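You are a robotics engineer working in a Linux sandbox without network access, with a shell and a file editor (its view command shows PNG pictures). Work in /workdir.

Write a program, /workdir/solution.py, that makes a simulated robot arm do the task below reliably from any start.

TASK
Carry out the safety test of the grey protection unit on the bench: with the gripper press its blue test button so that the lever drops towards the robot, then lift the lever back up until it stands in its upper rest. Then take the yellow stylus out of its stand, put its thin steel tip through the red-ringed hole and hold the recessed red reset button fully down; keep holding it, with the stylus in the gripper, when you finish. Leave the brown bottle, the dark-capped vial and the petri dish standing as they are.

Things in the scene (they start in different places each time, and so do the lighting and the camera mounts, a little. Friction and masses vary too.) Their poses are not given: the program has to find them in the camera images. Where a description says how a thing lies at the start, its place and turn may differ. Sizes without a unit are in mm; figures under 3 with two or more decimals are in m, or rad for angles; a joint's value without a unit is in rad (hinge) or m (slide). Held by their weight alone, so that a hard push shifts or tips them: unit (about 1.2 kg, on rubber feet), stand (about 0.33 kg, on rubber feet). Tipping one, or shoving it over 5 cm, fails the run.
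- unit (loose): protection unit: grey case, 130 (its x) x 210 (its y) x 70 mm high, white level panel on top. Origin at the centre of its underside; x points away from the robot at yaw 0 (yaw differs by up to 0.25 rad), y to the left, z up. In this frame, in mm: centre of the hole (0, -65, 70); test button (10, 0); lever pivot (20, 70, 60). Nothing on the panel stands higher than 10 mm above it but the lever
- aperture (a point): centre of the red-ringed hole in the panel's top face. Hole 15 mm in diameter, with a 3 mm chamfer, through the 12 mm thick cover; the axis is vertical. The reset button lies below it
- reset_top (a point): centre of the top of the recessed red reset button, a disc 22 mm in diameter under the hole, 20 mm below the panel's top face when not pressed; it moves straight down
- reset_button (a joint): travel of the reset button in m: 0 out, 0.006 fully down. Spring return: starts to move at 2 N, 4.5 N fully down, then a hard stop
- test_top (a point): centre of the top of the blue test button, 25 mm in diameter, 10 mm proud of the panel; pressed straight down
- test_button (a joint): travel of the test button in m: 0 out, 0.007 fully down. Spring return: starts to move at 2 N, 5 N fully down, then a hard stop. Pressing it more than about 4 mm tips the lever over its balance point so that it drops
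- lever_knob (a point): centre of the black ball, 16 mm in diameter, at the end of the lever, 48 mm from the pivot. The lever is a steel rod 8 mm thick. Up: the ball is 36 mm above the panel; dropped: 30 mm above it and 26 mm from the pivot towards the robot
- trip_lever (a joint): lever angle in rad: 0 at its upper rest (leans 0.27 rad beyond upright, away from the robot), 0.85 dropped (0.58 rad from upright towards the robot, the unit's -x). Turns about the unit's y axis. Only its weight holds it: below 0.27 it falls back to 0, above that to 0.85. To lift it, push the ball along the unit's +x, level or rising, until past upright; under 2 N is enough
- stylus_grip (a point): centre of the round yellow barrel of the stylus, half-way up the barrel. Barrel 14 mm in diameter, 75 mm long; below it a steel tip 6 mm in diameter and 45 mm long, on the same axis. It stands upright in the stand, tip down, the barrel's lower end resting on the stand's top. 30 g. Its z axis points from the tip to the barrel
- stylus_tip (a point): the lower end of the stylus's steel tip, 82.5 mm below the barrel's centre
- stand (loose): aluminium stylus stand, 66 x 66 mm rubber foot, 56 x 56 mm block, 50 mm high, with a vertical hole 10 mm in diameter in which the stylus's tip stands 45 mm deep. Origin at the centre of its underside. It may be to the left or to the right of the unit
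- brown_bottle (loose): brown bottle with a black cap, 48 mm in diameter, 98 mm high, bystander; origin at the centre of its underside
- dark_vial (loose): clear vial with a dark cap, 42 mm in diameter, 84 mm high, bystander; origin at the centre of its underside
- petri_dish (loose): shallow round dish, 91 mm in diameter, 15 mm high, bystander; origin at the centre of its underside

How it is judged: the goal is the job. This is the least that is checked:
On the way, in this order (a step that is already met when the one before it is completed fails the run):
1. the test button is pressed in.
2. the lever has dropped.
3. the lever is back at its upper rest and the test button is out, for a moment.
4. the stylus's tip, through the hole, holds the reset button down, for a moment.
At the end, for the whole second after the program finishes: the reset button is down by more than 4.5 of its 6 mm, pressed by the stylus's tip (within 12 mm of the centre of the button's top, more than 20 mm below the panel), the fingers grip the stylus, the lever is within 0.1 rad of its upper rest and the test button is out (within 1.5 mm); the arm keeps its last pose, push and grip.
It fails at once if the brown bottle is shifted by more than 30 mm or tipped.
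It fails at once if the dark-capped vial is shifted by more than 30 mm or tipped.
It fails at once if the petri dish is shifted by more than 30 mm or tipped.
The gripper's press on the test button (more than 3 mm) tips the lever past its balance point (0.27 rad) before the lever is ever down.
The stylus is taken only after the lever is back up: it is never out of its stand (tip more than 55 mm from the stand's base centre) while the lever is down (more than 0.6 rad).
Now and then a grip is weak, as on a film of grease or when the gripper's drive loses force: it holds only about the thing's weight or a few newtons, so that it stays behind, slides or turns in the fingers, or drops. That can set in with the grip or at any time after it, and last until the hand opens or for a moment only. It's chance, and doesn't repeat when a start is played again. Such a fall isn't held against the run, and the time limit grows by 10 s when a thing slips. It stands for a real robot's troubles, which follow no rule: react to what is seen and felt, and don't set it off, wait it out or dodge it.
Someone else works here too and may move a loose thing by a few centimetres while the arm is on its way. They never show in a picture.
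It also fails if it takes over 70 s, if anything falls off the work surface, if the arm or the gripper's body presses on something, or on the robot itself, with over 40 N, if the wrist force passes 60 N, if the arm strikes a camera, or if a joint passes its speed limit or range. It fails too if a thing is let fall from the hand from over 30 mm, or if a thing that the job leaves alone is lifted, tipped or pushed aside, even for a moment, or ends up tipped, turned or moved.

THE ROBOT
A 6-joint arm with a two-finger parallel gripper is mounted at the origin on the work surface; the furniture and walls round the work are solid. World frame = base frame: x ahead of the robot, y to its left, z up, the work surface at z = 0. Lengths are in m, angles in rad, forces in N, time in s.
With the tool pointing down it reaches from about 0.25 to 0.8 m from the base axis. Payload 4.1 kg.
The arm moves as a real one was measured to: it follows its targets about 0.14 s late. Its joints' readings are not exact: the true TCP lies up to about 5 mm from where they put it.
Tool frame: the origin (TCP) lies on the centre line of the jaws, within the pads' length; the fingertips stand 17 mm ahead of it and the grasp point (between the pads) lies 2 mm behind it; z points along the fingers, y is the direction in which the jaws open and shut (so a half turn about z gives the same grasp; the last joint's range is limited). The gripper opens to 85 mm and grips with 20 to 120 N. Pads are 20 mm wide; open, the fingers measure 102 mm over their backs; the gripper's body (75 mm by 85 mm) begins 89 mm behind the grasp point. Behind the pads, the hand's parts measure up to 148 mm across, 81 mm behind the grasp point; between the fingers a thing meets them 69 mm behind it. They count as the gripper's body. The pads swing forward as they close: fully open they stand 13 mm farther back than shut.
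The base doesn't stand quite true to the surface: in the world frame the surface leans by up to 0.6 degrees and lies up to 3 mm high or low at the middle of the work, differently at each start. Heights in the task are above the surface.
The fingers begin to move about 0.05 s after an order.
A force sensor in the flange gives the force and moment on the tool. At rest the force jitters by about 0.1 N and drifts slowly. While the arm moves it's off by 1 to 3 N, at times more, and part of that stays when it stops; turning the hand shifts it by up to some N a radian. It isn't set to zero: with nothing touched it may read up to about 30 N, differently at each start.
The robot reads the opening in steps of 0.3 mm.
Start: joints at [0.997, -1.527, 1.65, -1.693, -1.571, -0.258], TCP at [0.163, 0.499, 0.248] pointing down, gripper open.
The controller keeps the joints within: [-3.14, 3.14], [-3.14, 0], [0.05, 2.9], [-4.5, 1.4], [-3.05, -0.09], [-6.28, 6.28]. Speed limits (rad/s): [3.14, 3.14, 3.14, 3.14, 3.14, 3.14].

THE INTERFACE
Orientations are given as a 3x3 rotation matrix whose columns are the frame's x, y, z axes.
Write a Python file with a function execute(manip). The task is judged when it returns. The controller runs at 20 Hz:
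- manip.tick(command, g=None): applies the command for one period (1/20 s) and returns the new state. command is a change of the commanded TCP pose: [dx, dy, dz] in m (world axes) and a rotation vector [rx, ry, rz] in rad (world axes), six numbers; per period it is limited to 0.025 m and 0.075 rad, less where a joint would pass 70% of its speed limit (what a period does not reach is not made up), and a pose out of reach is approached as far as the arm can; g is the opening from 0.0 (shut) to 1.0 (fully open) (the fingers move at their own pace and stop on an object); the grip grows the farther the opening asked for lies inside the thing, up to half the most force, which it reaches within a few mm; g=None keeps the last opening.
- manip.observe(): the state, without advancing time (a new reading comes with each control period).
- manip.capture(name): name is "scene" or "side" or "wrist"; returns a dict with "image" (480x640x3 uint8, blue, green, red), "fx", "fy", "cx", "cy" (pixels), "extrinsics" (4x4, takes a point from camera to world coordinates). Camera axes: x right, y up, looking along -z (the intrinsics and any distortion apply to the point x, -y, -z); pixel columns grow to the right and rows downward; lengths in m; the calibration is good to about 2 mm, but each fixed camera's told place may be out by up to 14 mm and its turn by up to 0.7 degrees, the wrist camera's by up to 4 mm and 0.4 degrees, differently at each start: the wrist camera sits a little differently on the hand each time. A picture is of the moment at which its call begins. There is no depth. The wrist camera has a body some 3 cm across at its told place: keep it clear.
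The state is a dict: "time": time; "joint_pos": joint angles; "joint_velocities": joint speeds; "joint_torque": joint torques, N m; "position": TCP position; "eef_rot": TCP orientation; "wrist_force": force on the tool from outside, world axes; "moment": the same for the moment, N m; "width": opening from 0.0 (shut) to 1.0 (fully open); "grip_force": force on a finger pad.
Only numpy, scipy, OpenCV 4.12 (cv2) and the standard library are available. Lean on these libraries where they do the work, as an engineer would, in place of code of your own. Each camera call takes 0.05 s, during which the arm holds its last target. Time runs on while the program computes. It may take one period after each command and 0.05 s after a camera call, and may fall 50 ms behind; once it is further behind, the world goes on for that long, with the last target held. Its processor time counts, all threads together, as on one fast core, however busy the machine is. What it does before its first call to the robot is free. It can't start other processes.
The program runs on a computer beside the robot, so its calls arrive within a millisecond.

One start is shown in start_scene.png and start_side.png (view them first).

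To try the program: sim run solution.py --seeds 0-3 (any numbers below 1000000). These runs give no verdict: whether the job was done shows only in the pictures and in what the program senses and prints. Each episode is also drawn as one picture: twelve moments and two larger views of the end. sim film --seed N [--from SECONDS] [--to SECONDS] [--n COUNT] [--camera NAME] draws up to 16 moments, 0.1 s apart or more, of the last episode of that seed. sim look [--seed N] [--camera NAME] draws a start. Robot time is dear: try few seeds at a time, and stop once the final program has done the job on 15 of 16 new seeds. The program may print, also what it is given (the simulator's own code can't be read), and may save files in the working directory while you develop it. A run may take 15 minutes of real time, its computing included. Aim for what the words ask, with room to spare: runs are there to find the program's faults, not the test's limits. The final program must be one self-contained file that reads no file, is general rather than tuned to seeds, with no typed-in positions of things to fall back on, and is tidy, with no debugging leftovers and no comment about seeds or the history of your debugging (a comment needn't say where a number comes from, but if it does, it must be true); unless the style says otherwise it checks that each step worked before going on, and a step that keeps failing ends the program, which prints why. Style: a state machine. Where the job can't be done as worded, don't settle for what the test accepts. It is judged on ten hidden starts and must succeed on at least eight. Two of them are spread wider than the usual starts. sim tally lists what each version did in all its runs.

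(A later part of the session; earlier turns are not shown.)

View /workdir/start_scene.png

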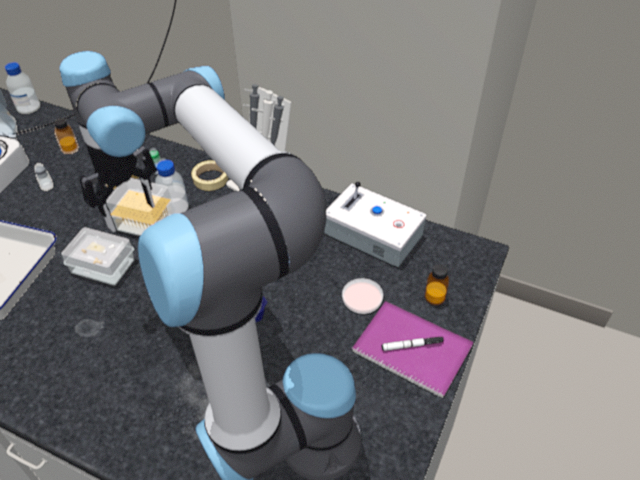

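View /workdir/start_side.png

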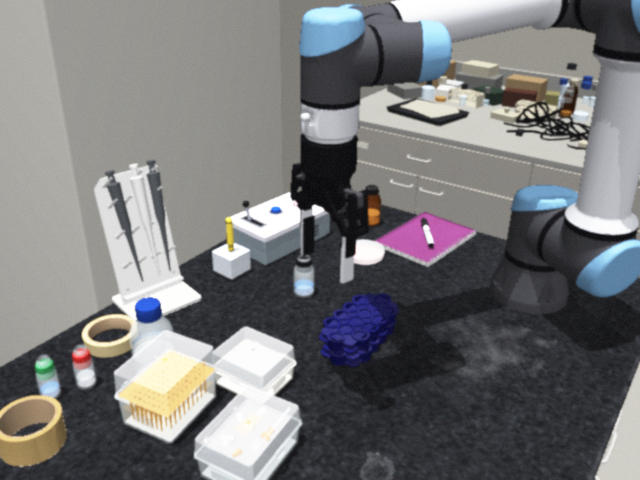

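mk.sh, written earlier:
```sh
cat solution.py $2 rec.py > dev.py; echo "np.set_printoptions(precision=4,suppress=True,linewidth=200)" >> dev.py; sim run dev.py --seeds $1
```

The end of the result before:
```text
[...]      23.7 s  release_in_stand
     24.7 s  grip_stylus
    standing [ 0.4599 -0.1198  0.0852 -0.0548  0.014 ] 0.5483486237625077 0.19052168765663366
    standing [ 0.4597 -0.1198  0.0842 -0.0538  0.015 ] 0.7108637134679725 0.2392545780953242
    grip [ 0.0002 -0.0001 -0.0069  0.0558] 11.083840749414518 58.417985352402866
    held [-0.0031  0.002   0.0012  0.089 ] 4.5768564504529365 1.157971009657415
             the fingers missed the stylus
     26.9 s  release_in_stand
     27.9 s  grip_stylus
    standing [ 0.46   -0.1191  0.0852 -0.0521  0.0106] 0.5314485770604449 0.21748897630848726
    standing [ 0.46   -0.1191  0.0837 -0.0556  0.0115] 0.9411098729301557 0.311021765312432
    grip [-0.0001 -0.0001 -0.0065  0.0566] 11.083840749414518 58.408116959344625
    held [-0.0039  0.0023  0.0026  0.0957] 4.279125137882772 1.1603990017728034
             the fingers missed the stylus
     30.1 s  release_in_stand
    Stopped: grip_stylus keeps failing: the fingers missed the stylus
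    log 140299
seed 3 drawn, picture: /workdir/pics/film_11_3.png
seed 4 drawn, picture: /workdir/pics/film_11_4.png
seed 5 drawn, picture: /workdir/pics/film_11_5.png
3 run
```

```bash
cd /workdir; cat > a.py <<'E'
import pickle,cv2,numpy as np
from solution import *
np.set_printoptions(precision=1,suppress=True,linewidth=220,floatmode='fixed',sign=' ')
print(np.degrees(ANGLES).round())
for f,idx,mount,held in (('140272',[-5,-4,-3,-1],[ 0.0008,0.0008,0.0002-.0011,0.,0.0006,-0.0044],[ 0.0001,0.0002,-0.0082,-0.0613]),('140294',[-5,-4,-3,-1],[-0.0013,0.0002+.0007,0.0029,-0.0015,-0.0058,-0.0039],[ 0.0004,-0.0007,-0.0083,0.0055]),('140299',[-2,-1],[-0.0004,-0.0009,0.002,-0.0026,0.0009,-0.0005],[-0.0001,-0.0001,-0.0065,0.0566])):
    sh=pickle.load(open(f'd/s_{f}.pkl','rb'))
    for i in idx:
        v=View(sh[i],np.array(mount)); st=sh[i]['st']; c,a=held_pose(np.array(held))
        print(outline_errors(v,v.barrel_outlines()[0],st['position']+st['eef_rot']@c,st['eef_rot']@a))
    print()
E
python3 a.py; python3 crop.py d/s_140299.pkl -2,-1,-2,-1; cp m.png m1.png;  python3 crop.py d/s_139948.pkl -11,-10,-9,-8,-7,-6,-4,-1; python3 -c "
import cv2,numpy as np
cv2.imwrite('m.png',np.vstack([cv2.imread('m1.png'),cv2.imread('m.png')]))"
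```

View /workdir/m.png

```text
[   0.0   15.0   30.0   45.0   60.0   75.0   90.0  105.0  120.0  135.0  150.0  165.0  180.0  195.0  210.0  225.0  240.0  255.0  270.0  285.0  300.0  315.0  330.0  345.0]
[-0.8 -1.4 -1.7 -1.9 -1.4 -0.9 -0.5 -0.3  0.6  0.9  2.3  3.4  5.6  3.6  2.1  1.2  0.7  0.5  0.9  0.1  0.0  0.0 -0.1 -1.9]
[-0.9 -1.5 -1.8 -1.9 -1.5 -0.2  0.5  0.7  0.6  0.9  2.3  3.5  5.7  3.7  2.2  1.3  0.7  0.5  0.9  0.1 -0.1  0.0 -0.2 -2.0]
[-0.8 -1.4 -1.8 -1.9 -1.4 -0.7 -0.4 -0.2  0.3  1.0  2.3  4.2  5.7  3.6  2.1  1.3  0.7  0.5  1.0  0.4  0.3  0.1 -0.1 -1.9]
[-0.7 -1.6 -1.7 -1.8 -1.4  0.0  0.6  0.8  0.7  1.0  2.3  4.2  5.6  3.3  1.6  0.5  0.2  0.2 -0.1  0.1 -0.1  0.1 -0.1 -1.8]

[-0.1  0.2  0.9  1.8  2.3  2.7  3.7  3.2  3.7  4.4  4.6  5.4  5.2  2.8  0.8 -0.4 -1.6 -2.3 -2.1 -2.8 -2.6 -2.6 -2.0 -2.0]
[-0.1  0.2  0.9  1.8  2.4  2.7  3.8  3.3  3.8  4.5  4.6  5.5  5.2  2.8  0.8 -0.4 -1.6 -2.3 -2.1 -2.8 -2.6 -2.7 -2.0 -1.8]
[-0.2  0.1  0.8  1.0  2.1  2.9  3.7  3.5  4.1  4.5  4.6  5.4  5.2  2.7  0.8 -0.5 -1.3 -1.6 -2.1 -2.5 -2.4 -2.6 -2.0 -1.9]
[-0.2  0.1  0.9  1.7  2.6  3.3  4.7  4.2  4.6  4.5  4.6  5.4  5.2  2.7  0.8 -0.5 -1.6 -2.3 -2.1 -2.8 -2.6 -2.7 -2.0 -1.9]

[ 0.6  0.6  1.2  1.3  1.7  1.8  3.1  2.7  2.5  2.1  2.0  1.2  0.5 -0.5 -0.9 -1.6 -1.9 -2.0 -2.1 -1.8 -1.3 -0.6 -0.7 -1.2]
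[ 1.5  0.5  0.2  0.5  1.5  1.8  3.1  3.5  4.9  7.1  8.1  8.4  5.6  3.1  1.1 -0.2 -1.4 -1.9 -2.1 -2.3 -2.3 -2.1 -1.7 -1.3]
```

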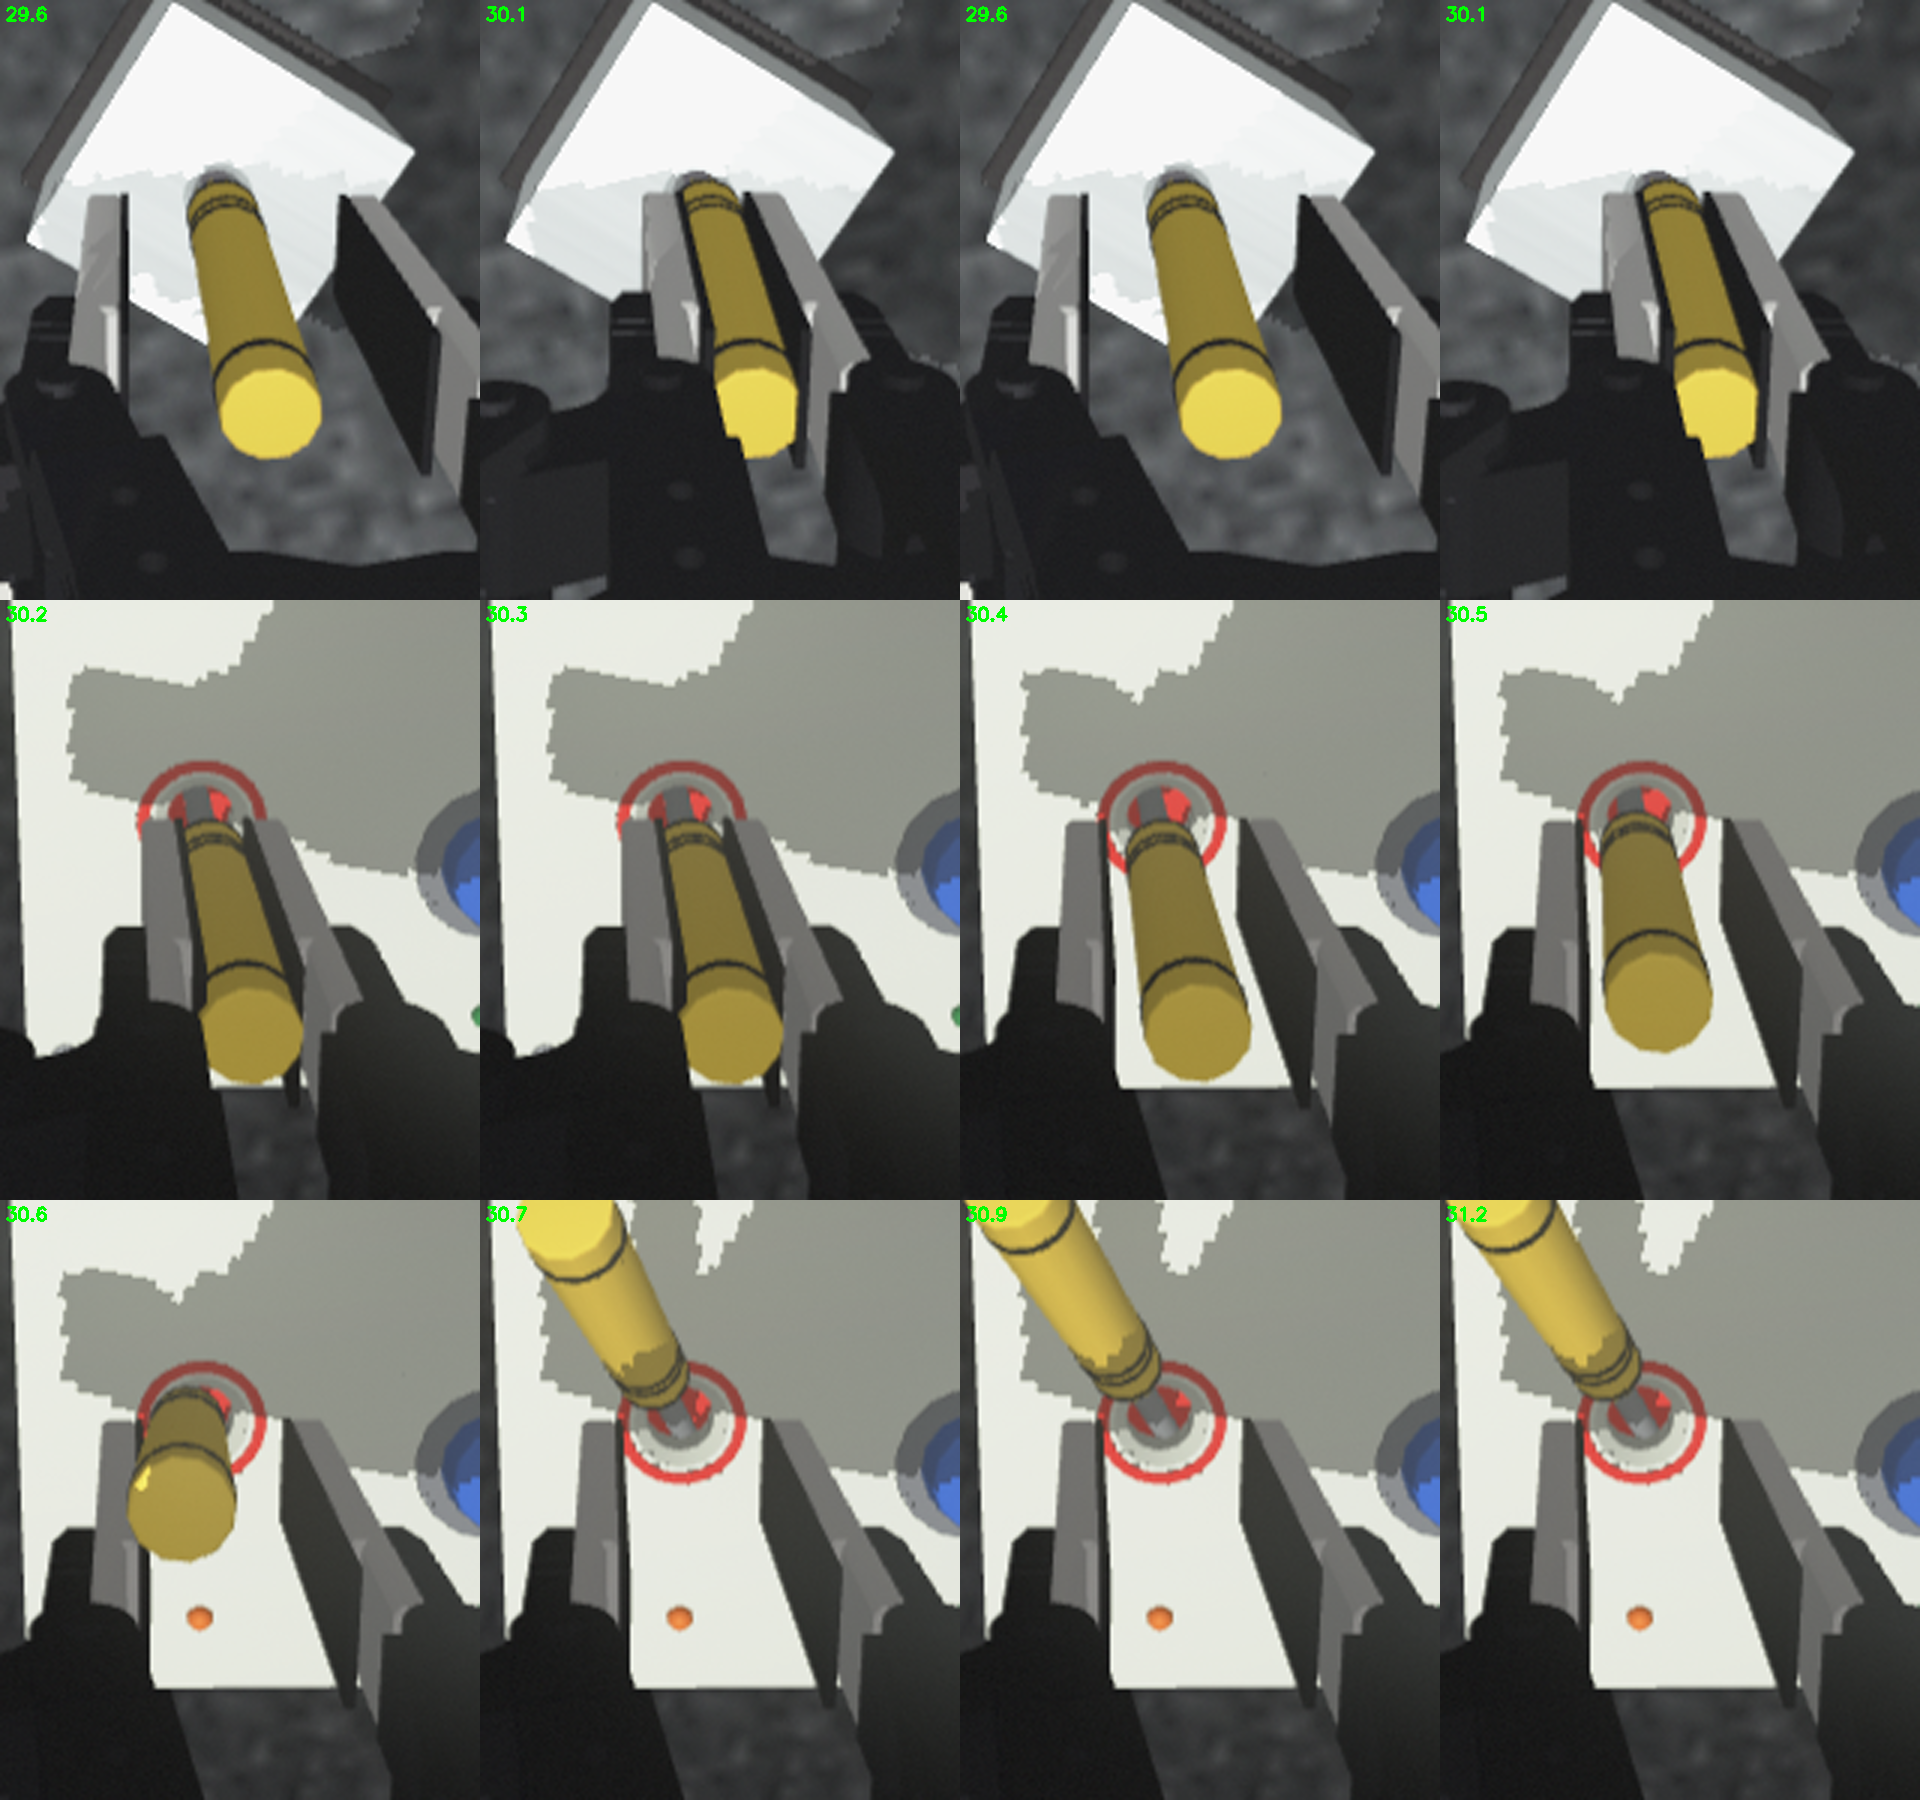

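```bash
cd /workdir; cat > e2.py <<'E'
import ed
from ed import *
rep('''SHUT, AJAR, OPEN = 0.0, 0.45, 1.0
''','''HALF_PAD = 0.010
PALM = 0.071
SHUT, NARROW, AJAR, OPEN = 0.0, 0.32, 0.45, 1.0
# Cross-sections of the hand and wrist at the opening NARROW: z, half size in x, half size in y.
HAND_SECTIONS = np.array([(0.017, 0.011, 0.022), (-0.015, 0.011, 0.023), (-0.035, 0.018, 0.042),
                          (-0.075, 0.020, 0.072), (-0.090, 0.020, 0.072), (-0.091, 0.038, 0.043),
                          (-0.200, 0.045, 0.045), (-0.240, 0.060, 0.060), (-0.330, 0.060, 0.060)])
CAMERA = np.array([0.070, -0.018, -0.171])

# The workplace: the wall, the clutter on the left, and where the raised hand can turn freely.
WALL_X, CLUTTER_Y = 0.650, 0.480
FREE_LOW, FREE_HIGH = (0.34, -0.20), (0.54, 0.30)
YAW_RANGE = (-1.9, 5.0)
''')
rep('''HUES = {"blue": (100, 120), "red": (172, 5), "green": (50, 85), "orange": (6, 19), "yellow": (20, 33)}
''','''UNIT_HALF_SIZE = np.array([0.065, 0.105, 0.070])
LAYING_PLACE = np.array([-0.040, -0.050, 0.077])
''')
rep('''ANGLES = np''','''# Lower and upper HSV bounds.
COLOURS = {
    "blue": [((100, 86, 40), (120, 255, 255))],
    "red": [((172, 86, 40), (180, 255, 255)), ((0, 86, 40), (5, 255, 255))],
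    "green": [((50, 55, 40), (85, 255, 255))],
    "orange": [((6, 86, 40), (19, 255, 255))],
    "yellow": [((20, 86, 40), (33, 255, 255))],
    "pale blue": [((98, 35, 85), (112, 130, 255))],
    "white": [((0, 0, 105), (180, 50, 255))],
}
# Bottle, vial, dish: colour, height and radius range of the coloured patch; radius and height of the thing.
BYSTANDERS = [("orange", 0.030, (0.015, 0.042), 0.030, 0.098),
              ("pale blue", 0.020, (0.009, 0.030), 0.028, 0.084),
              ("white", 0.012, (0.040, 0.050), 0.046, 0.015)]

ANGLES = np''')
rep('''# ---------------------------------------------------------------- vision
''','''def held_pose(held):
    """Centre and axis in the tool frame of a stylus held at (x, z, turn about the jaws' axis)."""
    return np.array([held[0], 0.0, held[1]]), np.array([np.sin(held[2]), 0.0, np.cos(held[2])])


def in_free_space(point, z):
    return np.r_[np.clip(point[:2], FREE_LOW, FREE_HIGH), z]


def hand_points():
    """Points that fill the hand, the wrist and the camera, in the tool frame."""
    depths, half_x, half_y = HAND_SECTIONS[::-1].T
    grid = np.array([(x, y) for x in np.linspace(-1, 1, 5) for y in np.linspace(-1, 1, 11)])
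    sections = [np.c_[grid * (np.interp(z, depths, half_x), np.interp(z, depths, half_y)), np.full(len(grid), z)]
                for z in np.arange(depths[-1], depths[0], -0.006)]
    return np.concatenate(sections + [CAMERA + 0.02 * np.r_[np.eye(3), -np.eye(3)]])


def clearance(points, unit, posts):
    """Least distance from the points to the wall, the clutter, the unit and posts (x, y, radius, top)."""
    local = (points - unit[:3]) @ rotation(unit[3] * UP)
    gaps = [WALL_X - points[:, 0], CLUTTER_Y - points[:, 1], (np.abs(local) - UNIT_HALF_SIZE).max(axis=1)]
    for x, y, radius, top in posts:
        gaps.append(np.maximum(np.hypot(points[:, 0] - x, points[:, 1] - y) - radius, points[:, 2] - top))
    return min(gap.min() for gap in gaps)


def low_grip(line_point, rot, below):
    """TCP position that puts the pads' lowest corner (or edge) `below` under a point."""
    corner = np.array([-HALF_PAD * np.clip(5 * rot[2, 0], -1, 1), 0.0, FINGERTIP])
    return line_point - below * UP - rot @ corner


# ---------------------------------------------------------------- vision
''')
repdef('hulls','''
    def hulls(self, colour, bridge=1):
        """Convex outlines of the patches of a colour, with gaps under `bridge` pixels closed."""
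        mask = sum(cv2.inRange(self.hsv, low, high) for low, high in COLOURS[colour])
        mask = cv2.morphologyEx(mask, cv2.MORPH_CLOSE, np.ones((bridge, bridge), np.uint8))
        contours = cv2.findContours(mask, cv2.RETR_EXTERNAL, cv2.CHAIN_APPROX_SIMPLE)[0]
        hulls = [cv2.convexHull(contour)[:, 0] for contour in contours]
        return [hull for hull in hulls if cv2.contourArea(hull) >= 3]
''')
repdef('discs','''
    def patches(self, colour, z, least, most):
        """Centres of the patches of a colour whose mean radius, if at height z, lies in a range."""
        centres = []
        for hull in self.hulls(colour):
            flat = cv2.moments((1000 * self.at_height(hull, z)[:, :2]).astype(np.float32))
            if least < np.sqrt(flat["m00"] / np.pi) / 1000 < most:
                centres.append(np.r_[np.array([flat["m10"], flat["m01"]]) / flat["m00"] / 1000, z])
        return centres

    def marks(self, colour, z):
        return self.patches(colour, z, MARK_RADII[colour] - 0.0026, MARK_RADII[colour] + 0.0018)
''')
rep("view.discs(colour","view.marks(colour"); rep('self.look().discs("red"','self.look().marks("red"')
s=ed.s; a=s.index('def fit_standing'); b=s.index('# ---------------------------------------------------------------- motion')
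ed.s=s[:a]+'''def fit_barrel(sightings, centre, axis, centre_doubt, axis_doubt):
    """Stylus pose near a guess that fits all (view, outline), and the mean error in pixels."""
    doubts = np.r_[centre_doubt, axis_doubt]

    def pose(x):
        return centre + x[:3] * doubts[:3], normalised(axis + x[3:] * doubts[3:])

    def errors(x):
        return np.concatenate([x] + [outline_errors(*sighting, *pose(x)) for sighting in sightings])

    fit = least_squares(errors, np.zeros(6), max_nfev=15, ftol=1e-3)
    print('barrel', *pose(fit.x), np.abs(fit.fun[6:]).mean()) #DEV
    return *pose(fit.x), np.abs(fit.fun[6:]).mean()


def fit_standing(view, height):
    """Centre and axis of the stylus if it is seen standing (it may lean a little) at about this height."""
    for outline in view.barrel_outlines():
        guess = view.at_height(outline_middle(outline), height)
        centre, axis, error = fit_barrel([(view, outline)], guess, -UP, (0.05, 0.05, 0.003), (0.1, 0.1, 0.1))
        if error < 0.8 and abs(centre[2] - height) < 0.012 and np.hypot(*axis[:2]) < 0.16:
            return centre, axis
    return None


def nearest_outline(view, point):
    return min(view.barrel_outlines(), default=None,
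               key=lambda outline: np.linalg.norm(outline_middle(outline) - view.project(point)))


def fit_fallen(views, rough):
    """Centre and axis of the stylus, in any attitude, from two views of about this place; or None."""
    sightings = [(view, nearest_outline(view, rough)) for view in views]
    if any(outline is None for _, outline in sightings):
        return None
    view, outline = sightings[0]
    middle = outline_middle(outline)
    longest = CIRCLE[np.argmax(outline + np.roll(outline, len(CIRCLE) // 2))]
    guess = view.at_height(middle, rough[2])
    level = normalised(view.at_height(middle + longest, rough[2]) - guess)
    fits = [fit_barrel(sightings, guess, normalised(level + slope * UP), (0.05,) * 3, (1.0,) * 3)
            for slope in (0.0, 1.0, -1.0)]
    centre, axis, error = min(fits, key=lambda fit: fit[2])
    if error > 1.0:
        return None
    if abs(axis[2]) > 0.4:
        backwards = axis[2] > 0
    else:
        backwards = sum(tip_contrast(v, centre, -axis) - tip_contrast(v, centre, axis) for v in views) > 0
    return (centre + sum(YELLOW_ENDS) * axis, -axis) if backwards else (centre, axis)


def tip_contrast(view, centre, axis):
    """How clearly a thin rod stands out from its background beyond this end of the barrel."""
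    line = centre + np.linspace(0.042, 0.076, 18)[:, None] * axis
    across = 0.006 * normalised(np.cross(axis, view.pos - centre))
    rod, left, right = (view.brightness(line + side * across) for side in (0, -1, 1))
    print('contrast', np.minimum(np.abs(rod - left), np.abs(rod - right)).mean()) #DEV
    return np.minimum(np.abs(rod - left), np.abs(rod - right)).mean()


def slipped(held, slide, turn):
    """`held` after sliding along the stylus's axis and turning about the middle of the pads."""
    centre, axis = held_pose(held)
    return np.r_[(rotation([0.0, turn, 0.0]) @ (centre + slide * axis))[[0, 2]], held[2] + turn]


def fit_slip(view, position, rot, held):
    """How far the stylus has slid and turned since it lay as `held`, or None if it isn't in the hand.

    The fingers hide the barrel's sides, so the fit goes by its ends.
    """
    def in_world(x):
        centre, axis = held_pose(slipped(held, *x))
        return position + rot @ centre, rot @ axis

    centre, axis = in_world((0.0, 0.0))
    outline = nearest_outline(view, centre)
    if outline is None:
        return None
    lengthwise = normalised(view.project(centre + 0.01 * axis) - view.project(centre))
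    weights = np.where(np.abs(CIRCLE @ lengthwise) > 0.96, 1.0, 0.05)
    doubts = np.array([0.02, 0.1])
    fit = least_squares(lambda x: np.r_[weights * outline_errors(view, outline, *in_world(x * doubts)), x],
                        np.zeros(2), max_nfev=15, ftol=1e-3)
    error = np.abs(outline_errors(view, outline, *in_world(fit.x * doubts))).mean()
    print('slip', fit.x * doubts, error) #DEV
    return fit.x * doubts if error < 6.0 else None


'''+s[b:]
repdef('press','''
    def feel_down(self, lowest, stop_force):
        """Creeps down, giving way sideways, until something resists or the height `lowest` is reached.

        Returns the height at which it resisted (None if nothing did) and the unloaded force reading.
        """
        unloaded = self.wait(3)
        while self.target[2] > lowest:
            load = self.force - unloaded
            if load[2] > stop_force:
                height = self.position[2]
                self.step(np.r_[self.target[:2], height - 0.0003])
                return height, unloaded
            sideways = max(np.linalg.norm(load[:2]), 3.0)
            give = load[:2] / sideways * min((sideways - 3.0) * 2e-4, 0.0005)
            self.step(self.target + np.r_[give, -0.0007 if load[2] < 1.5 else -0.0004])
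        return None, unloaded

    def push(self, force, unloaded):
        """Adjusts the push on a hard stop to `force`."""
        self.wait(2)
        for _ in range(8):
            lacking = force - (self.force - unloaded)[2]
            self.step(self.target - np.clip(lacking * 1.5e-5, -0.0002, 0.0002) * UP)

    def nearest_yaw(self, yaw):
        """The same heading, as near to the present one as the last joint's range allows."""
        options = [y for y in yaw + 2 * np.pi * np.arange(-2, 3) if YAW_RANGE[0] <= y <= YAW_RANGE[1]]
        return min(options, key=lambda y: abs(y - self.yaw))
''')
s=ed.s; a=s.index('    @staticmethod'); b=s.index('# ---------------------------------------------------------------- the job'); ed.s=s[:a].rstrip()+'\n\n\n'+s[b:]
s=ed.s; a=s.index('class Job:'); b=s.index('def execute')
ed.s=s[:a]+'''class Job:
    """Each state does one step, checks it and returns the next state (None when finished)."""

    def __init__(self, manip):
        self.manip = manip
        self.arm = Arm(manip)
        self.mount = np.zeros(6)  # correction of the camera's told pose
        self.unit = None          # pose of the unit
        self.stand = None         # centre of the barrel when in the stand
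        self.fallen = None        # pose of the stylus after a fall
        self.posts = []           # things to keep clear of when picking it up
        self.gripped = None       # stylus in the fingers when they shut (see held_pose)
        self.held = None          # stylus in the fingers when last seen
        self.unloaded = None      # force reading before the press on the reset button
        self.visits = Counter()
        self.trouble = ""

    def run(self):
        state = self.find_unit
        while state is not None:
            name = state.__name__
            self.visits[name] += 1
            if self.visits[name] > ATTEMPTS:
                raise Failure(f"{name} was tried {ATTEMPTS} times; last trouble: {self.trouble}")
            print(f"{self.arm.state['time']:5.1f} s  {name}")
            state = state()

    def setback(self, trouble, state):
        self.trouble = trouble
        print(f"         {trouble}")
        return state

    # ---- sensing

    def look(self):
        return View(self.manip.capture("wrist"), self.mount)

    def sight_unit(self):
        """Updates the unit's pose from above it and returns where the lever is."""
        for viewpoint in UNIT_VIEWPOINTS:
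            self.arm.move(on_unit(self.unit, viewpoint), self.unit[3] + np.pi, 0.0)
            view = self.look()
            unit = fit_unit(view, self.unit[2])
            if unit is not None:
                self.unit = unit
                lever = lever_position(view, unit)
                if lever is not None:
                    return lever
        raise Failure("can't make out the unit and its lever")

    def sight_ring(self):
        """Trims the unit's position by the ring round the hole; False if the ring is not near its place."""
        hole = on_unit(self.unit, HOLE)
        for ring in self.look().marks("red", hole[2]):
            print('ring', ring - hole) #DEV
            if np.linalg.norm(ring - hole) < 0.006:
                self.unit[:3] += ring - hole
                return True
        return False

    def sight_held(self):
        """Updates the stylus's place in the fingers; returns how far its tip has slipped (inf if gone)."""
        state = self.manip.observe()
        slip = fit_slip(self.look(), np.array(state["position"]), np.array(state["eef_rot"]), self.gripped)
        if slip is None or state["width"] < 0.06:
            return np.inf
        before, self.held = self.tip_offset(), slipped(self.gripped, *slip)
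        return np.linalg.norm(self.tip_offset() - before)

    # ---- handling the stylus

    def tip_offset(self):
        """From the TCP to the stylus's tip, in the tool frame."""
        centre, axis = held_pose(self.held)
        return centre + TIP_DISTANCE * axis

    def tip(self):
        return self.arm.target + self.arm.rot @ self.tip_offset()

    def move_tip(self, point, yaw=None, **options):
        """Brings the stylus's tip to a point, with the stylus upright."""
        yaw = self.arm.yaw if yaw is None else yaw
        lean = self.held[2]
        return self.arm.move(point - hand_rotation(yaw, lean) @ self.tip_offset(), yaw, lean, **options)

    def shut_on(self, centre, axis):
        """Shuts the fingers on the stylus, which is at this pose; True if they have it."""
        centre, axis = (centre - self.arm.position) @ self.arm.rot, axis @ self.arm.rot
        self.gripped = self.held = np.array([centre[0], centre[2], np.arctan2(axis[0], axis[2])])
        self.arm.wait(8, SHUT)
        print('grip', self.held, centre[1], self.arm.state['width']*85, self.arm.state['grip_force']) #DEV
        return self.arm.state["width"] < 0.2 and self.sight_held() < 0.015

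    # ---- states: test button and lever

    def find_unit(self):
        self.arm.move(SURVEY_POINTS[self.visits["find_unit"] - 1], np.pi / 2, opening=OPEN, speed=0.45)
        found = find_marks(self.look(), 0.0)
        if found is None:
            return self.setback("the unit is not in sight", self.find_unit)
        self.unit = found[0]
        return self.calibrate_camera

    def calibrate_camera(self):
        """Sees the panel with the hand turned three ways, which shows how the camera really sits."""
        sightings = []
        for viewpoint, turn in CALIBRATION_VIEWS:
            self.arm.move(on_unit(self.unit, viewpoint), self.unit[3] + turn, opening=SHUT)
            view = self.look()
            found = find_marks(view, 0.0)
            if found is None:
                return self.setback("lost sight of the unit", self.find_unit)
            self.unit = found[0]
            sightings.append((view, found[1]))
        mount, unit, error = fit_mount(sightings, self.unit)
        print('mount', mount, unit, error, [int(np.isfinite(s[1][:,0]).sum()) for s in sightings]) #DEV
        if error > 1.5 or np.linalg.norm(mount[:3]) > 0.009:
            return self.setback("the pictures of the unit disagree", self.calibrate_camera)
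        self.mount, self.unit = mount, unit
        return self.press_test_button

    def press_test_button(self):
        """Presses the button to its hard stop with the shut fingers."""
        touching = on_unit(self.unit, TEST_TOP) + FINGERTIP * UP
        stop = None
        self.arm.move(touching + 0.035 * UP, self.unit[3] + np.pi)
        if self.sight_ring() and self.arm.move(touching + 0.007 * UP, speed=0.1, limit=8.0) and self.sight_ring():
            stop, _ = self.arm.feel_down(touching[2] - TEST_TRAVEL - 0.008, 8.0)
            self.arm.wait(5)
        self.arm.rise(touching[2] + 0.04, settle=False)
        if self.sight_unit() != "down" or stop is None:
            return self.setback("the test button was not pressed home or the lever is up", self.press_test_button)
        # The hard stop tells the true height of the unit, and so of the camera.
        too_low = stop + TEST_TRAVEL - touching[2]
        print('too_low', too_low) #DEV
        self.unit[2] += too_low
        self.mount[:3] += too_low * self.look().told[2, :3]
        return self.lift_lever

    def lift_lever(self):
        """Pushes the ball past upright with the edge of the shut fingers."""
        height = BALL_DOWN[2] - 0.010 + FINGERTIP
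        behind = np.array([BALL_DOWN[0] - BALL_RADIUS - HALF_PAD - 0.010, PIVOT[1], height])
        past_upright = np.array([PIVOT[0] - 0.001 - HALF_PAD, PIVOT[1], height])
        self.arm.move(on_unit(self.unit, behind + 0.035 * UP), self.unit[3] + np.pi)
        if self.sight_ring() and self.arm.move(on_unit(self.unit, behind), speed=0.1, limit=8.0):
            self.arm.move(on_unit(self.unit, past_upright), speed=0.06, limit=8.0)
        self.arm.rise(self.arm.target[2] + 0.045, settle=False)
        if self.sight_unit() != "up":
            return self.setback("the lever is still down", self.lift_lever)
        return self.find_stylus

    # ---- states: taking the stylus

    def find_stylus(self):
        """Looks for the stylus in its stand or, once it has been handled, wherever it fell."""
        self.arm.rise(0.2, settle=False)
        for point in SURVEY_POINTS:
            self.arm.move(point, np.pi, 0.0, opening=OPEN)
            view = self.look()
            standing = fit_standing(view, self.unit[2] + STANDING_HEIGHT)
            if standing is not None and self.beside_unit(standing[0]):
                self.stand = standing[0]
                return self.grip_stylus
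            if self.held is not None and self.sight_fallen(view):
                return self.pick_up_stylus
        raise Failure("can't find the stylus")

    def beside_unit(self, point):
        return clearance(np.r_[point[:2], self.unit[2]][None] - (0.0, 0.0, 0.0), self.unit, []) > 0

    def grip_stylus(self):
        """Comes down round the barrel, looking again at each stage, and shuts the fingers."""
        yaw = np.pi + np.arctan2(self.stand[1], self.stand[0])
        lean = np.clip((self.stand[0] + 0.075 - WALL_X) / 0.25, 0.0, 0.2)  # keeps the wrist off the wall
        above, around = (0.085, 0.4, None), (-GRIP_BELOW_CENTRE, 0.15, 8.0)
        stage = above
        for _ in range(2 * ATTEMPTS):
            height, speed, limit = stage
            goal = self.stand - height * hand_rotation(yaw, lean)[:, 2]
            clear = self.arm.move(goal, yaw, lean, AJAR, speed, limit=limit)
            seen = fit_standing(self.look(), self.unit[2] + STANDING_HEIGHT) if clear else None
            if seen is None:
                break
            shift, self.stand = np.linalg.norm((seen[0] - self.stand)[:2]), seen[0]
            if stage is above:
                stage = around if shift < 0.008 else above
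            elif shift > 0.008:
                break
            elif shift < 0.002:
                if self.shut_on(*seen):
                    return self.draw_stylus
                return self.setback("the fingers missed the stylus", self.release_in_stand)
        return self.setback("the stylus is not where it was", self.find_stylus)

    def draw_stylus(self):
        """Lifts the stylus straight up; if it slips meanwhile, it goes straight back into the stand."""
        start, seated, turn = self.arm.target, self.tip()[2], self.held[2]
        for lift, speed in ((0.022, 0.1), (self.unit[2] + CARRY_HEIGHT - seated, 0.2)):
            self.arm.move(start + lift * UP, speed=speed)
            slip = self.sight_held()
            if slip == np.inf:
                return self.setback("the stylus slid out of the fingers", self.find_stylus)
            if slip > 0.003 and (lift < 0.03 or abs(self.held[2] - turn) < 0.04):
                down = np.clip(self.tip()[2] - seated - 0.004, 0.0, lift)
                if self.arm.move(self.arm.target - down * UP, speed=0.08, limit=5.0):
                    return self.setback("the stylus slips in the fingers", self.release_in_stand)
                self.arm.move(start + lift * UP, speed=speed)
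        return self.carry_stylus

    def release_in_stand(self):
        self.arm.wait(8, AJAR)
        self.arm.rise(self.stand[2] + 0.085, settle=False)
        return self.grip_stylus

    def carry_stylus(self):
        """Takes the stylus to above the hole, passing on the robot's side of the lever."""
        goal = on_unit(self.unit, np.r_[HOLE[:2], CARRY_HEIGHT])
        left_of_lever = self.tip()[1] > on_unit(self.unit, PIVOT)[1]
        via = np.r_[on_unit(self.unit, (-0.06, PIVOT[1], 0.0))[:2], self.arm.target[2]] if left_of_lever else None
        self.move_tip(goal, self.unit[3] + np.pi, via=via, speed=0.35)
        return self.aim_at_hole

    # ---- states: the reset button

    def aim_at_hole(self):
        """Brings the tip over the hole, as both are seen from there."""
        for _ in range(ATTEMPTS):
            slip = self.sight_held()
            if slip == np.inf:
                return self.setback("the stylus has fallen", self.find_stylus)
            hover = on_unit(self.unit, HOLE) + 0.035 * UP
            if np.linalg.norm(self.tip() - hover) > 0.002:
                self.move_tip(hover)
            elif self.sight_ring():
                return self.press_reset_button
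            else:
                break
        yaw = self.arm.yaw
        self.arm.rise(0.22, settle=False)
        self.sight_unit()
        self.move_tip(on_unit(self.unit, HOLE) + 0.06 * UP, yaw)
        return self.setback("the hole is not where it was", self.aim_at_hole)

    def press_reset_button(self):
        """Feels its way through the hole and down to the button's hard stop."""
        hole = on_unit(self.unit, HOLE)
        stop = None
        if self.move_tip(hole + 0.008 * UP, speed=0.1, limit=7.0):
            if self.sight_held() > 0.003:
                return self.setback("the stylus slipped above the hole", self.back_off)
            fingers_down = low_grip(hole, self.arm.rot, -0.002)[2]
            stop, self.unloaded = self.arm.feel_down(fingers_down, 7.5)
        if stop is None:
            return self.setback("the button's hard stop was not felt", self.back_off)
        self.arm.push(HOLD_FORCE, self.unloaded)
        bottom = hole[2] - RESET_DEPTH - RESET_TRAVEL
        print('stop', self.tip()[2] - bottom, stop - bottom) #DEV
        if abs(stop - bottom - (TIP_DISTANCE + 0.0375 - PALM)) < 0.005 and abs(self.held[2]) < 0.2:
            return self.setback("the stylus slid up to the palm", self.renew_grip)
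        if self.sight_held() == np.inf or abs(self.tip()[2] - bottom) > 0.010:
            return self.setback("the tip stopped short of the button's hard stop", self.back_off)
        return self.check_hold

    def renew_grip(self):
        """Opens and shuts the fingers while the stylus is pinned between the palm and the button."""
        self.arm.wait(8, AJAR)
        self.arm.wait(10, SHUT)
        self.arm.push(HOLD_FORCE, self.unloaded)
        return self.check_hold

    def check_hold(self):
        """Finishes if the push stays above the button's full spring force with the fingers on the barrel."""
        load = min((self.arm.wait(3) - self.unloaded)[2] for _ in range(3))
        print('hold', load, self.arm.force - self.unloaded, self.arm.state['width']*85, self.arm.state['grip_force']) #DEV
        if load > 6.5 and 0.06 < self.arm.state["width"] < 0.2:
            return None
        return self.setback("the push on the reset button does not last", self.back_off)

    def back_off(self):
        self.sight_held()
        self.arm.rise(self.arm.target[2] + on_unit(self.unit, HOLE)[2] + 0.035 - self.tip()[2], speed=0.1)
        return self.aim_at_hole

    # ---- states: a fallen stylus

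    def sight_fallen(self, overview):
        """Measures the pose of the fallen stylus from two nearer views; False if it isn't in the overview."""
        ground = self.unit[2]
        self.unit = next(unit for unit in (fit_unit(overview, ground), self.unit) if unit is not None)
        self.posts = [(*self.stand[:2], 0.042, ground + 0.050),
                      (*on_unit(self.unit, BALL_UP)[:2], 0.018, ground + 0.122)]
        for colour, height, (least, most), radius, top in BYSTANDERS:
            self.posts += [(x, y, radius, ground + top)
                           for x, y, _ in overview.patches(colour, ground + height, least, most)]
        print('posts', np.array(self.posts)) #DEV
        for rough in overview.patches("yellow", ground + 0.04, 0.007, 0.026):
            if rough[1] > CLUTTER_Y:
                continue
            views = []
            for side in (-0.045, 0.045):
                self.arm.move(in_free_space(rough + (0.04, 0.0, 0.0), ground + 0.2) + (0.0, side, 0.0))
                views.append(self.look())
            self.fallen = fit_fallen(views, rough)
            if self.fallen is not None:
                return True
        return False

    def plan_pick(self):
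        """Lean of the hand and place along the barrel for the best grip that touches nothing else."""
        centre, axis = self.fallen
        yaw, tilt = np.arctan2(axis[1], axis[0]), np.arccos(-axis[2])
        hand = hand_points()
        for lean in -np.minimum(tilt, (0.78, 0.62, 0.3, 0.0)):
            rot = hand_rotation(yaw, lean)
            for along in (0.0, 0.012, -0.012, 0.024, -0.024):
                position = self.pick_position(rot, along)
                wrist_reach = np.linalg.norm((position - 0.27 * rot[:, 2])[:2])
                if wrist_reach > 0.32 and clearance(position + hand @ rot.T, self.unit, self.posts) > 0.001:
                    return lean, along
        raise Failure("the fallen stylus lies where the hand can't reach it without touching other things")

    def pick_position(self, rot, along):
        centre, axis = self.fallen
        point = centre + along * axis
        return point if axis[2] < -0.4 else low_grip(point, rot, 0.004)

    def pick_up_stylus(self):
        """Grips the fallen stylus with the fingers pointing as nearly towards its tip as there is room for."""
        lean, along = self.plan_pick()
        centre, axis = self.fallen
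        steep = axis[2] < -0.4
        yaw = self.arm.nearest_yaw(np.arctan2(axis[1], axis[0]))
        print('plan', self.fallen, yaw, lean, along) #DEV
        self.arm.move(in_free_space(centre, 0.2), yaw, opening=NARROW, settle=False)
        position = self.pick_position(hand_rotation(yaw, lean), along)
        self.arm.move(np.r_[position[:2], max(0.14, position[2] + 0.06)], lean=lean, settle=False)
        for height, speed in ((0.045, 0.2), (0.012, 0.06)):
            position = self.pick_position(hand_rotation(yaw, lean), along)
            clear = self.arm.move(position + height * UP, yaw, speed=speed, limit=7.0)
            view = self.look()
            outline = nearest_outline(view, centre)
            if not clear or outline is None:
                return self.setback("something is in the way of the fallen stylus", self.find_stylus)
            centre, axis, error = fit_barrel([(view, outline)], *self.fallen, (0.01, 0.01, 0.001), (0.2, 0.2, 0.02))
            if error > 1.5 or np.linalg.norm(centre - self.fallen[0]) > 0.015:
                return self.setback("the fallen stylus has moved", self.find_stylus)
            self.fallen = centre, axis
            yaw += np.angle(complex(*axis[:2]) * np.exp(-1j * yaw))
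        position = self.pick_position(hand_rotation(yaw, lean), along)
        self.arm.move(position + (0.0 if steep else 0.005) * UP, yaw, speed=0.05, limit=7.0)
        if not steep:
            self.feel_for_surface(position[2] - 0.006)
        if not self.shut_on(centre, axis):
            self.arm.wait(6, NARROW)
            return self.setback("the fingers missed the fallen stylus", self.find_stylus)
        self.arm.move(self.arm.target + 0.035 * (-axis if steep else UP), speed=0.1, settle=False)
        self.arm.rise(0.21, speed=0.25)
        if self.sight_held() == np.inf:
            return self.setback("the stylus has fallen again", self.find_stylus)
        return self.regrip_on_panel if self.held[2] > 1.05 else self.stand_stylus_up

    def feel_for_surface(self, lowest):
        """Lowers the open fingertips onto the surface, then leaves them room to swing shut."""
        height, _ = self.arm.feel_down(lowest, 3.0)
        print('surface', height, lowest) #DEV
        if height is not None:
            self.arm.move(np.r_[self.arm.target[:2], height + 0.0025])

    def regrip_on_panel(self):
        """Lays a crosswise stylus on the panel and grips it again with the fingers slanted along it."""
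        yaw = self.arm.nearest_yaw(self.unit[3] - np.pi / 2)
        place = on_unit(self.unit, LAYING_PLACE)
        level = self.held[2] - np.pi / 2
        rot = hand_rotation(yaw, level)
        laid = place - rot @ held_pose(self.held)[0]
        self.arm.move(in_free_space(self.arm.target, 0.21), settle=False)
        self.arm.move(np.r_[laid[:2], 0.17], yaw, level)
        if self.sight_held() > 0.01 or not self.sight_ring():
            return self.setback("can't lay the stylus on the panel", self.find_stylus)
        self.arm.move(laid + 0.008 * UP, speed=0.15, limit=7.0)
        self.arm.feel_down(laid[2] - 0.008, 3.0)
        centre, axis = held_pose(self.held)
        centre, axis = self.arm.position + rot @ centre, rot @ axis
        self.arm.wait(5, NARROW)
        slanted = low_grip(centre, hand_rotation(yaw, -0.78), 0.001)
        self.arm.move(slanted, lean=-0.78, via=(self.arm.target + slanted) / 2 + 0.004 * UP, limit=10.0)
        self.feel_for_surface(slanted[2] - 0.012)
        if not self.shut_on(centre, axis):
            self.arm.wait(6, NARROW)
            return self.setback("the fingers missed the stylus on the panel", self.find_stylus)
        self.arm.rise(0.19, speed=0.2, settle=False)
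        return self.stand_stylus_up

    def stand_stylus_up(self):
        """Turns the hand until the stylus hangs tip down over the hole; a leaning hand leans to the right."""
        yaw = self.arm.nearest_yaw(1.47 * np.pi) if self.held[2] > 0.25 else self.unit[3] + np.pi
        if abs(yaw - self.arm.yaw) > 0.5:
            self.arm.move(in_free_space(self.arm.target, 0.22), lean=0.0, settle=False)
            self.arm.move(in_free_space(on_unit(self.unit, HOLE), 0.22), yaw, settle=False)
        self.move_tip(on_unit(self.unit, HOLE) + 0.06 * UP, yaw)
        return self.aim_at_hole


'''+s[b:]
rep("CARRY_HEIGHT = 0.120\n","CARRY_HEIGHT = 0.120\nHOLD_FORCE = 9.5\n")
rep("# Coloured marks on","CALIBRATION_VIEWS = [((-0.03, -0.10, 0.22), 0.5 * np.pi), ((-0.005, -0.08, 0.19), 0.75 * np.pi),\n                     ((0.010, -0.042, 0.17), np.pi)]\n# Coloured marks on")
rep('''        return clearance(np.r_[point[:2], self.unit[2]][None] - (0.0, 0.0, 0.0), self.unit, []) > 0
''','''        local = (point - self.unit[:3]) @ rotation(self.unit[3] * UP)
        return (np.abs(local) > UNIT_HALF_SIZE)[:2].any()
''')
save()
E
python3 e2.py
cat > xw.py <<'E'

# emulated weak grip: from the start of the press the opening is servoed to a very light pad force
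def execute(manip):
    class W:
        weak=False; g=None; last=0
        def observe(s): return manip.observe()
        def capture(s,n): return manip.capture(n)
        def tick(s,c,g=None):
            if s.weak and g is not None and g>.2: s.weak=False
            if s.weak:
                st=manip.observe(); f=st['grip_force']
                if s.g is None: s.g=.150
                s.g+=float(np.clip((f-1.2)*.0002,-.0005,.002)); g=s.g; s.last+=1
                if s.last%5==0: print('   w',round(s.g,4),round(f,2),round(st['width']*85,1),st['position'][2].round(4),st['wrist_force'])
            return manip.tick(c,g)
    w=W(); j=Job(w); old=j.arm.feel_down
    def fd(lowest,f):
        if f==7.5 and w.g is None:
            j.arm.move(j.arm.target-0.027*UP,speed=.03); w.weak=True; j.arm.wait(12)
        return old(lowest,f)
    j.arm.feel_down=fd
    try: j.run(); print('Done')
    except Failure as e: print('Stopped',e)
    j.look()
E
bash mk.sh 5 xw.py
```

```text
seed 5: ran (41.45 s)
  peaks (forces smoothed over 0.04 s; joint_speed as a share of its limit): {'wrist_N': 16.71, 'joint_speed': 0.39}
  printed:
      0.0 s  find_unit
      2.2 s  calibrate_camera
    mount [-0.0004 -0.0014 -0.0003 -0.0026  0.0009 -0.0005] [ 0.4783  0.2571 -0.0044 -0.0973] 0.21254996080264732 [4, 4, 4]
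      6.0 s  press_test_button
    ring [ 0.0001 -0.0004  0.    ]
    ring [-0. -0.  0.]
    lever 238.10416666666666 45.333333333333336
    too_low 0.002299555485007848
     10.8 s  lift_lever
    ring [ 0.0007 -0.0002  0.    ]
    lever 32.875 213.08333333333334
     15.6 s  find_stylus
    barrel [ 0.4613 -0.12    0.0855] [-0.05    0.024  -0.9985] 0.3157639599498923
     17.1 s  grip_stylus
    barrel [ 0.4598 -0.1208  0.0848] [-0.0501  0.0365 -0.9981] 0.24128607626222598
    barrel [ 0.4595 -0.1209  0.084 ] [-0.051   0.0345 -0.9981] 0.2220175205395388
    grip [ 0.0003 -0.0072  0.058 ] -0.0001702310519617174 11.083840749414518 58.40174837692757
    slip [-0.     0.003] 1.6977252452044678
     20.4 s  draw_stylus
    slip [-0.0001  0.0027] 1.680103962309854
    slip [-0.    -0.002] 1.7244146554396
     22.4 s  carry_stylus
     24.2 s  aim_at_hole
    slip [ 0.    -0.001] 1.7306488503682738
    slip [-0.0001  0.0022] 1.6684751496983905
    ring [-0.0003  0.0002  0.    ]
     24.8 s  press_reset_button
    slip [-0.0001  0.0023] 1.6523787075113556
       w 0.1536 0.01 13.2 0.1241 [  0.2283 -11.2126  -1.3158]
       w 0.1524 0.01 13.2 0.1241 [  0.0974 -11.2775  -1.4059]
       w 0.1514 0.47 12.8 0.1241 [  0.3432 -11.3585  -1.4627]
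       w 0.1512 1.17 12.8 0.1232 [  0.1619 -11.2395   0.2575]
       w 0.1512 1.24 12.8 0.1212 [ -0.1617 -11.0608   0.9096]
       w 0.1513 1.28 12.8 0.1191 [  0.4256 -11.3433   1.0605]
       w 0.1513 1.26 12.8 0.1172 [  0.2822 -11.4837   0.429 ]
       w 0.1514 1.25 12.8 0.1152 [ -0.13   -11.4151   0.7142]
       w 0.1514 1.25 12.8 0.1132 [  0.2535 -11.642    1.1995]
       w 0.1515 1.21 12.8 0.1112 [ -0.1492 -11.8452   1.2155]
       w 0.1514 1.18 12.8 0.1092 [  0.3037 -11.0868   1.0953]
       w 0.1514 1.19 12.8 0.1071 [  0.201  -11.1285   0.851 ]
       w 0.1514 1.21 12.8 0.1052 [  0.331  -11.045    1.5064]
       w 0.1514 1.19 12.8 0.1032 [  0.2894 -11.4472   0.8959]
       w 0.1514 1.18 12.8 0.1012 [  0.1232 -11.3345   0.4645]
       w 0.1514 1.19 12.8 0.0991 [  0.3092 -11.6623   1.2092]
       w 0.1514 1.2 12.8 0.0972 [ -0.0467 -11.7536   0.9303]
       w 0.1514 1.19 12.8 0.0952 [  0.2322 -11.6724   1.0473]
       w 0.1514 1.17 12.8 0.0931 [  0.0832 -11.9172   0.4985]
       w 0.1514 1.18 12.8 0.0911 [  0.2333 -11.4413   0.6976]
       w 0.1513 1.18 12.8 0.0891 [  0.18   -11.6034   1.1961]
             the button's hard stop was not felt
     32.8 s  back_off
    slip [-0.0376 -0.1606] 2.372330034813771
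       w 0.1513 1.12 12.8 0.0871 [  0.2963 -11.6805  -0.0107]
       w 0.1511 1.02 12.8 0.095 [  0.6251 -11.3454  -2.9404]
       w 0.151 1.18 12.8 0.1156 [ -0.2679 -12.1284  -2.2424]
       w 0.151 1.2 12.8 0.1346 [  0.556  -12.1314  -1.894 ]
       w 0.151 1.2 12.8 0.1401 [  0.5762 -11.1178  -2.4087]
     34.0 s  aim_at_hole
    slip [-0.0415 -0.189 ] 2.4789469337793064
       w 0.151 1.2 12.8 0.1397 [ -0.216  -10.9296  -1.5657]
       w 0.151 1.2 12.8 0.1371 [  1.5557 -11.2204  -2.2822]
       w 0.151 1.2 12.8 0.1367 [  0.9326 -11.0249  -1.6582]
    slip [-0.0416 -0.1893] 2.39507551817993
    ring [-0.0017  0.0004  0.    ]
     34.8 s  press_reset_button
       w 0.151 1.2 12.8 0.1359 [  0.6951 -11.0504  -1.155 ]
       w 0.151 1.2 12.8 0.1212 [  1.1487 -11.2653  -1.6027]
       w 0.151 1.2 12.8 0.1102 [  0.9852 -11.4825  -1.7392]
    slip [-0.0414 -0.1887] 2.3728393847413796
       w 0.151 1.2 12.8 0.1096 [  1.2385 -11.1955  -1.4814]
       w 0.151 1.2 12.8 0.1085 [  1.4966 -10.9647  -1.6607]
       w 0.1512 1.39 12.8 0.1058 [  1.6153 -11.4543   1.2923]
       w 0.1514 1.25 12.8 0.1037 [  1.5611 -11.8639   1.2369]
       w 0.1513 1.16 12.8 0.1017 [  1.5067 -11.7698   0.8015]
       w 0.1513 1.13 12.8 0.0997 [  1.3676 -11.4983   0.6406]
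       w 0.1512 1.1 12.8 0.0977 [  1.1627 -11.1238   1.1799]
       w 0.1511 1.09 12.8 0.0958 [  1.5388 -11.8696   3.5471]
       w 0.1511 1.14 12.8 0.0953 [  2.7523 -12.0427   5.4503]
       w 0.151 1.17 12.8 0.0954 [  3.1385 -11.6974   5.2188]
    stop 0.018813107871817086 0.05337187537080713
             the stylus slid up to the palm
     38.2 s  renew_grip
     39.6 s  check_hold
    hold 9.330846814337654 [ 1.8238 -0.0198  9.2055] 11.083840749414518 58.38903883472085
    Done
    log 143342
seed 5 drawn, picture: /workdir/pics/film_12_5.png
1 run
```

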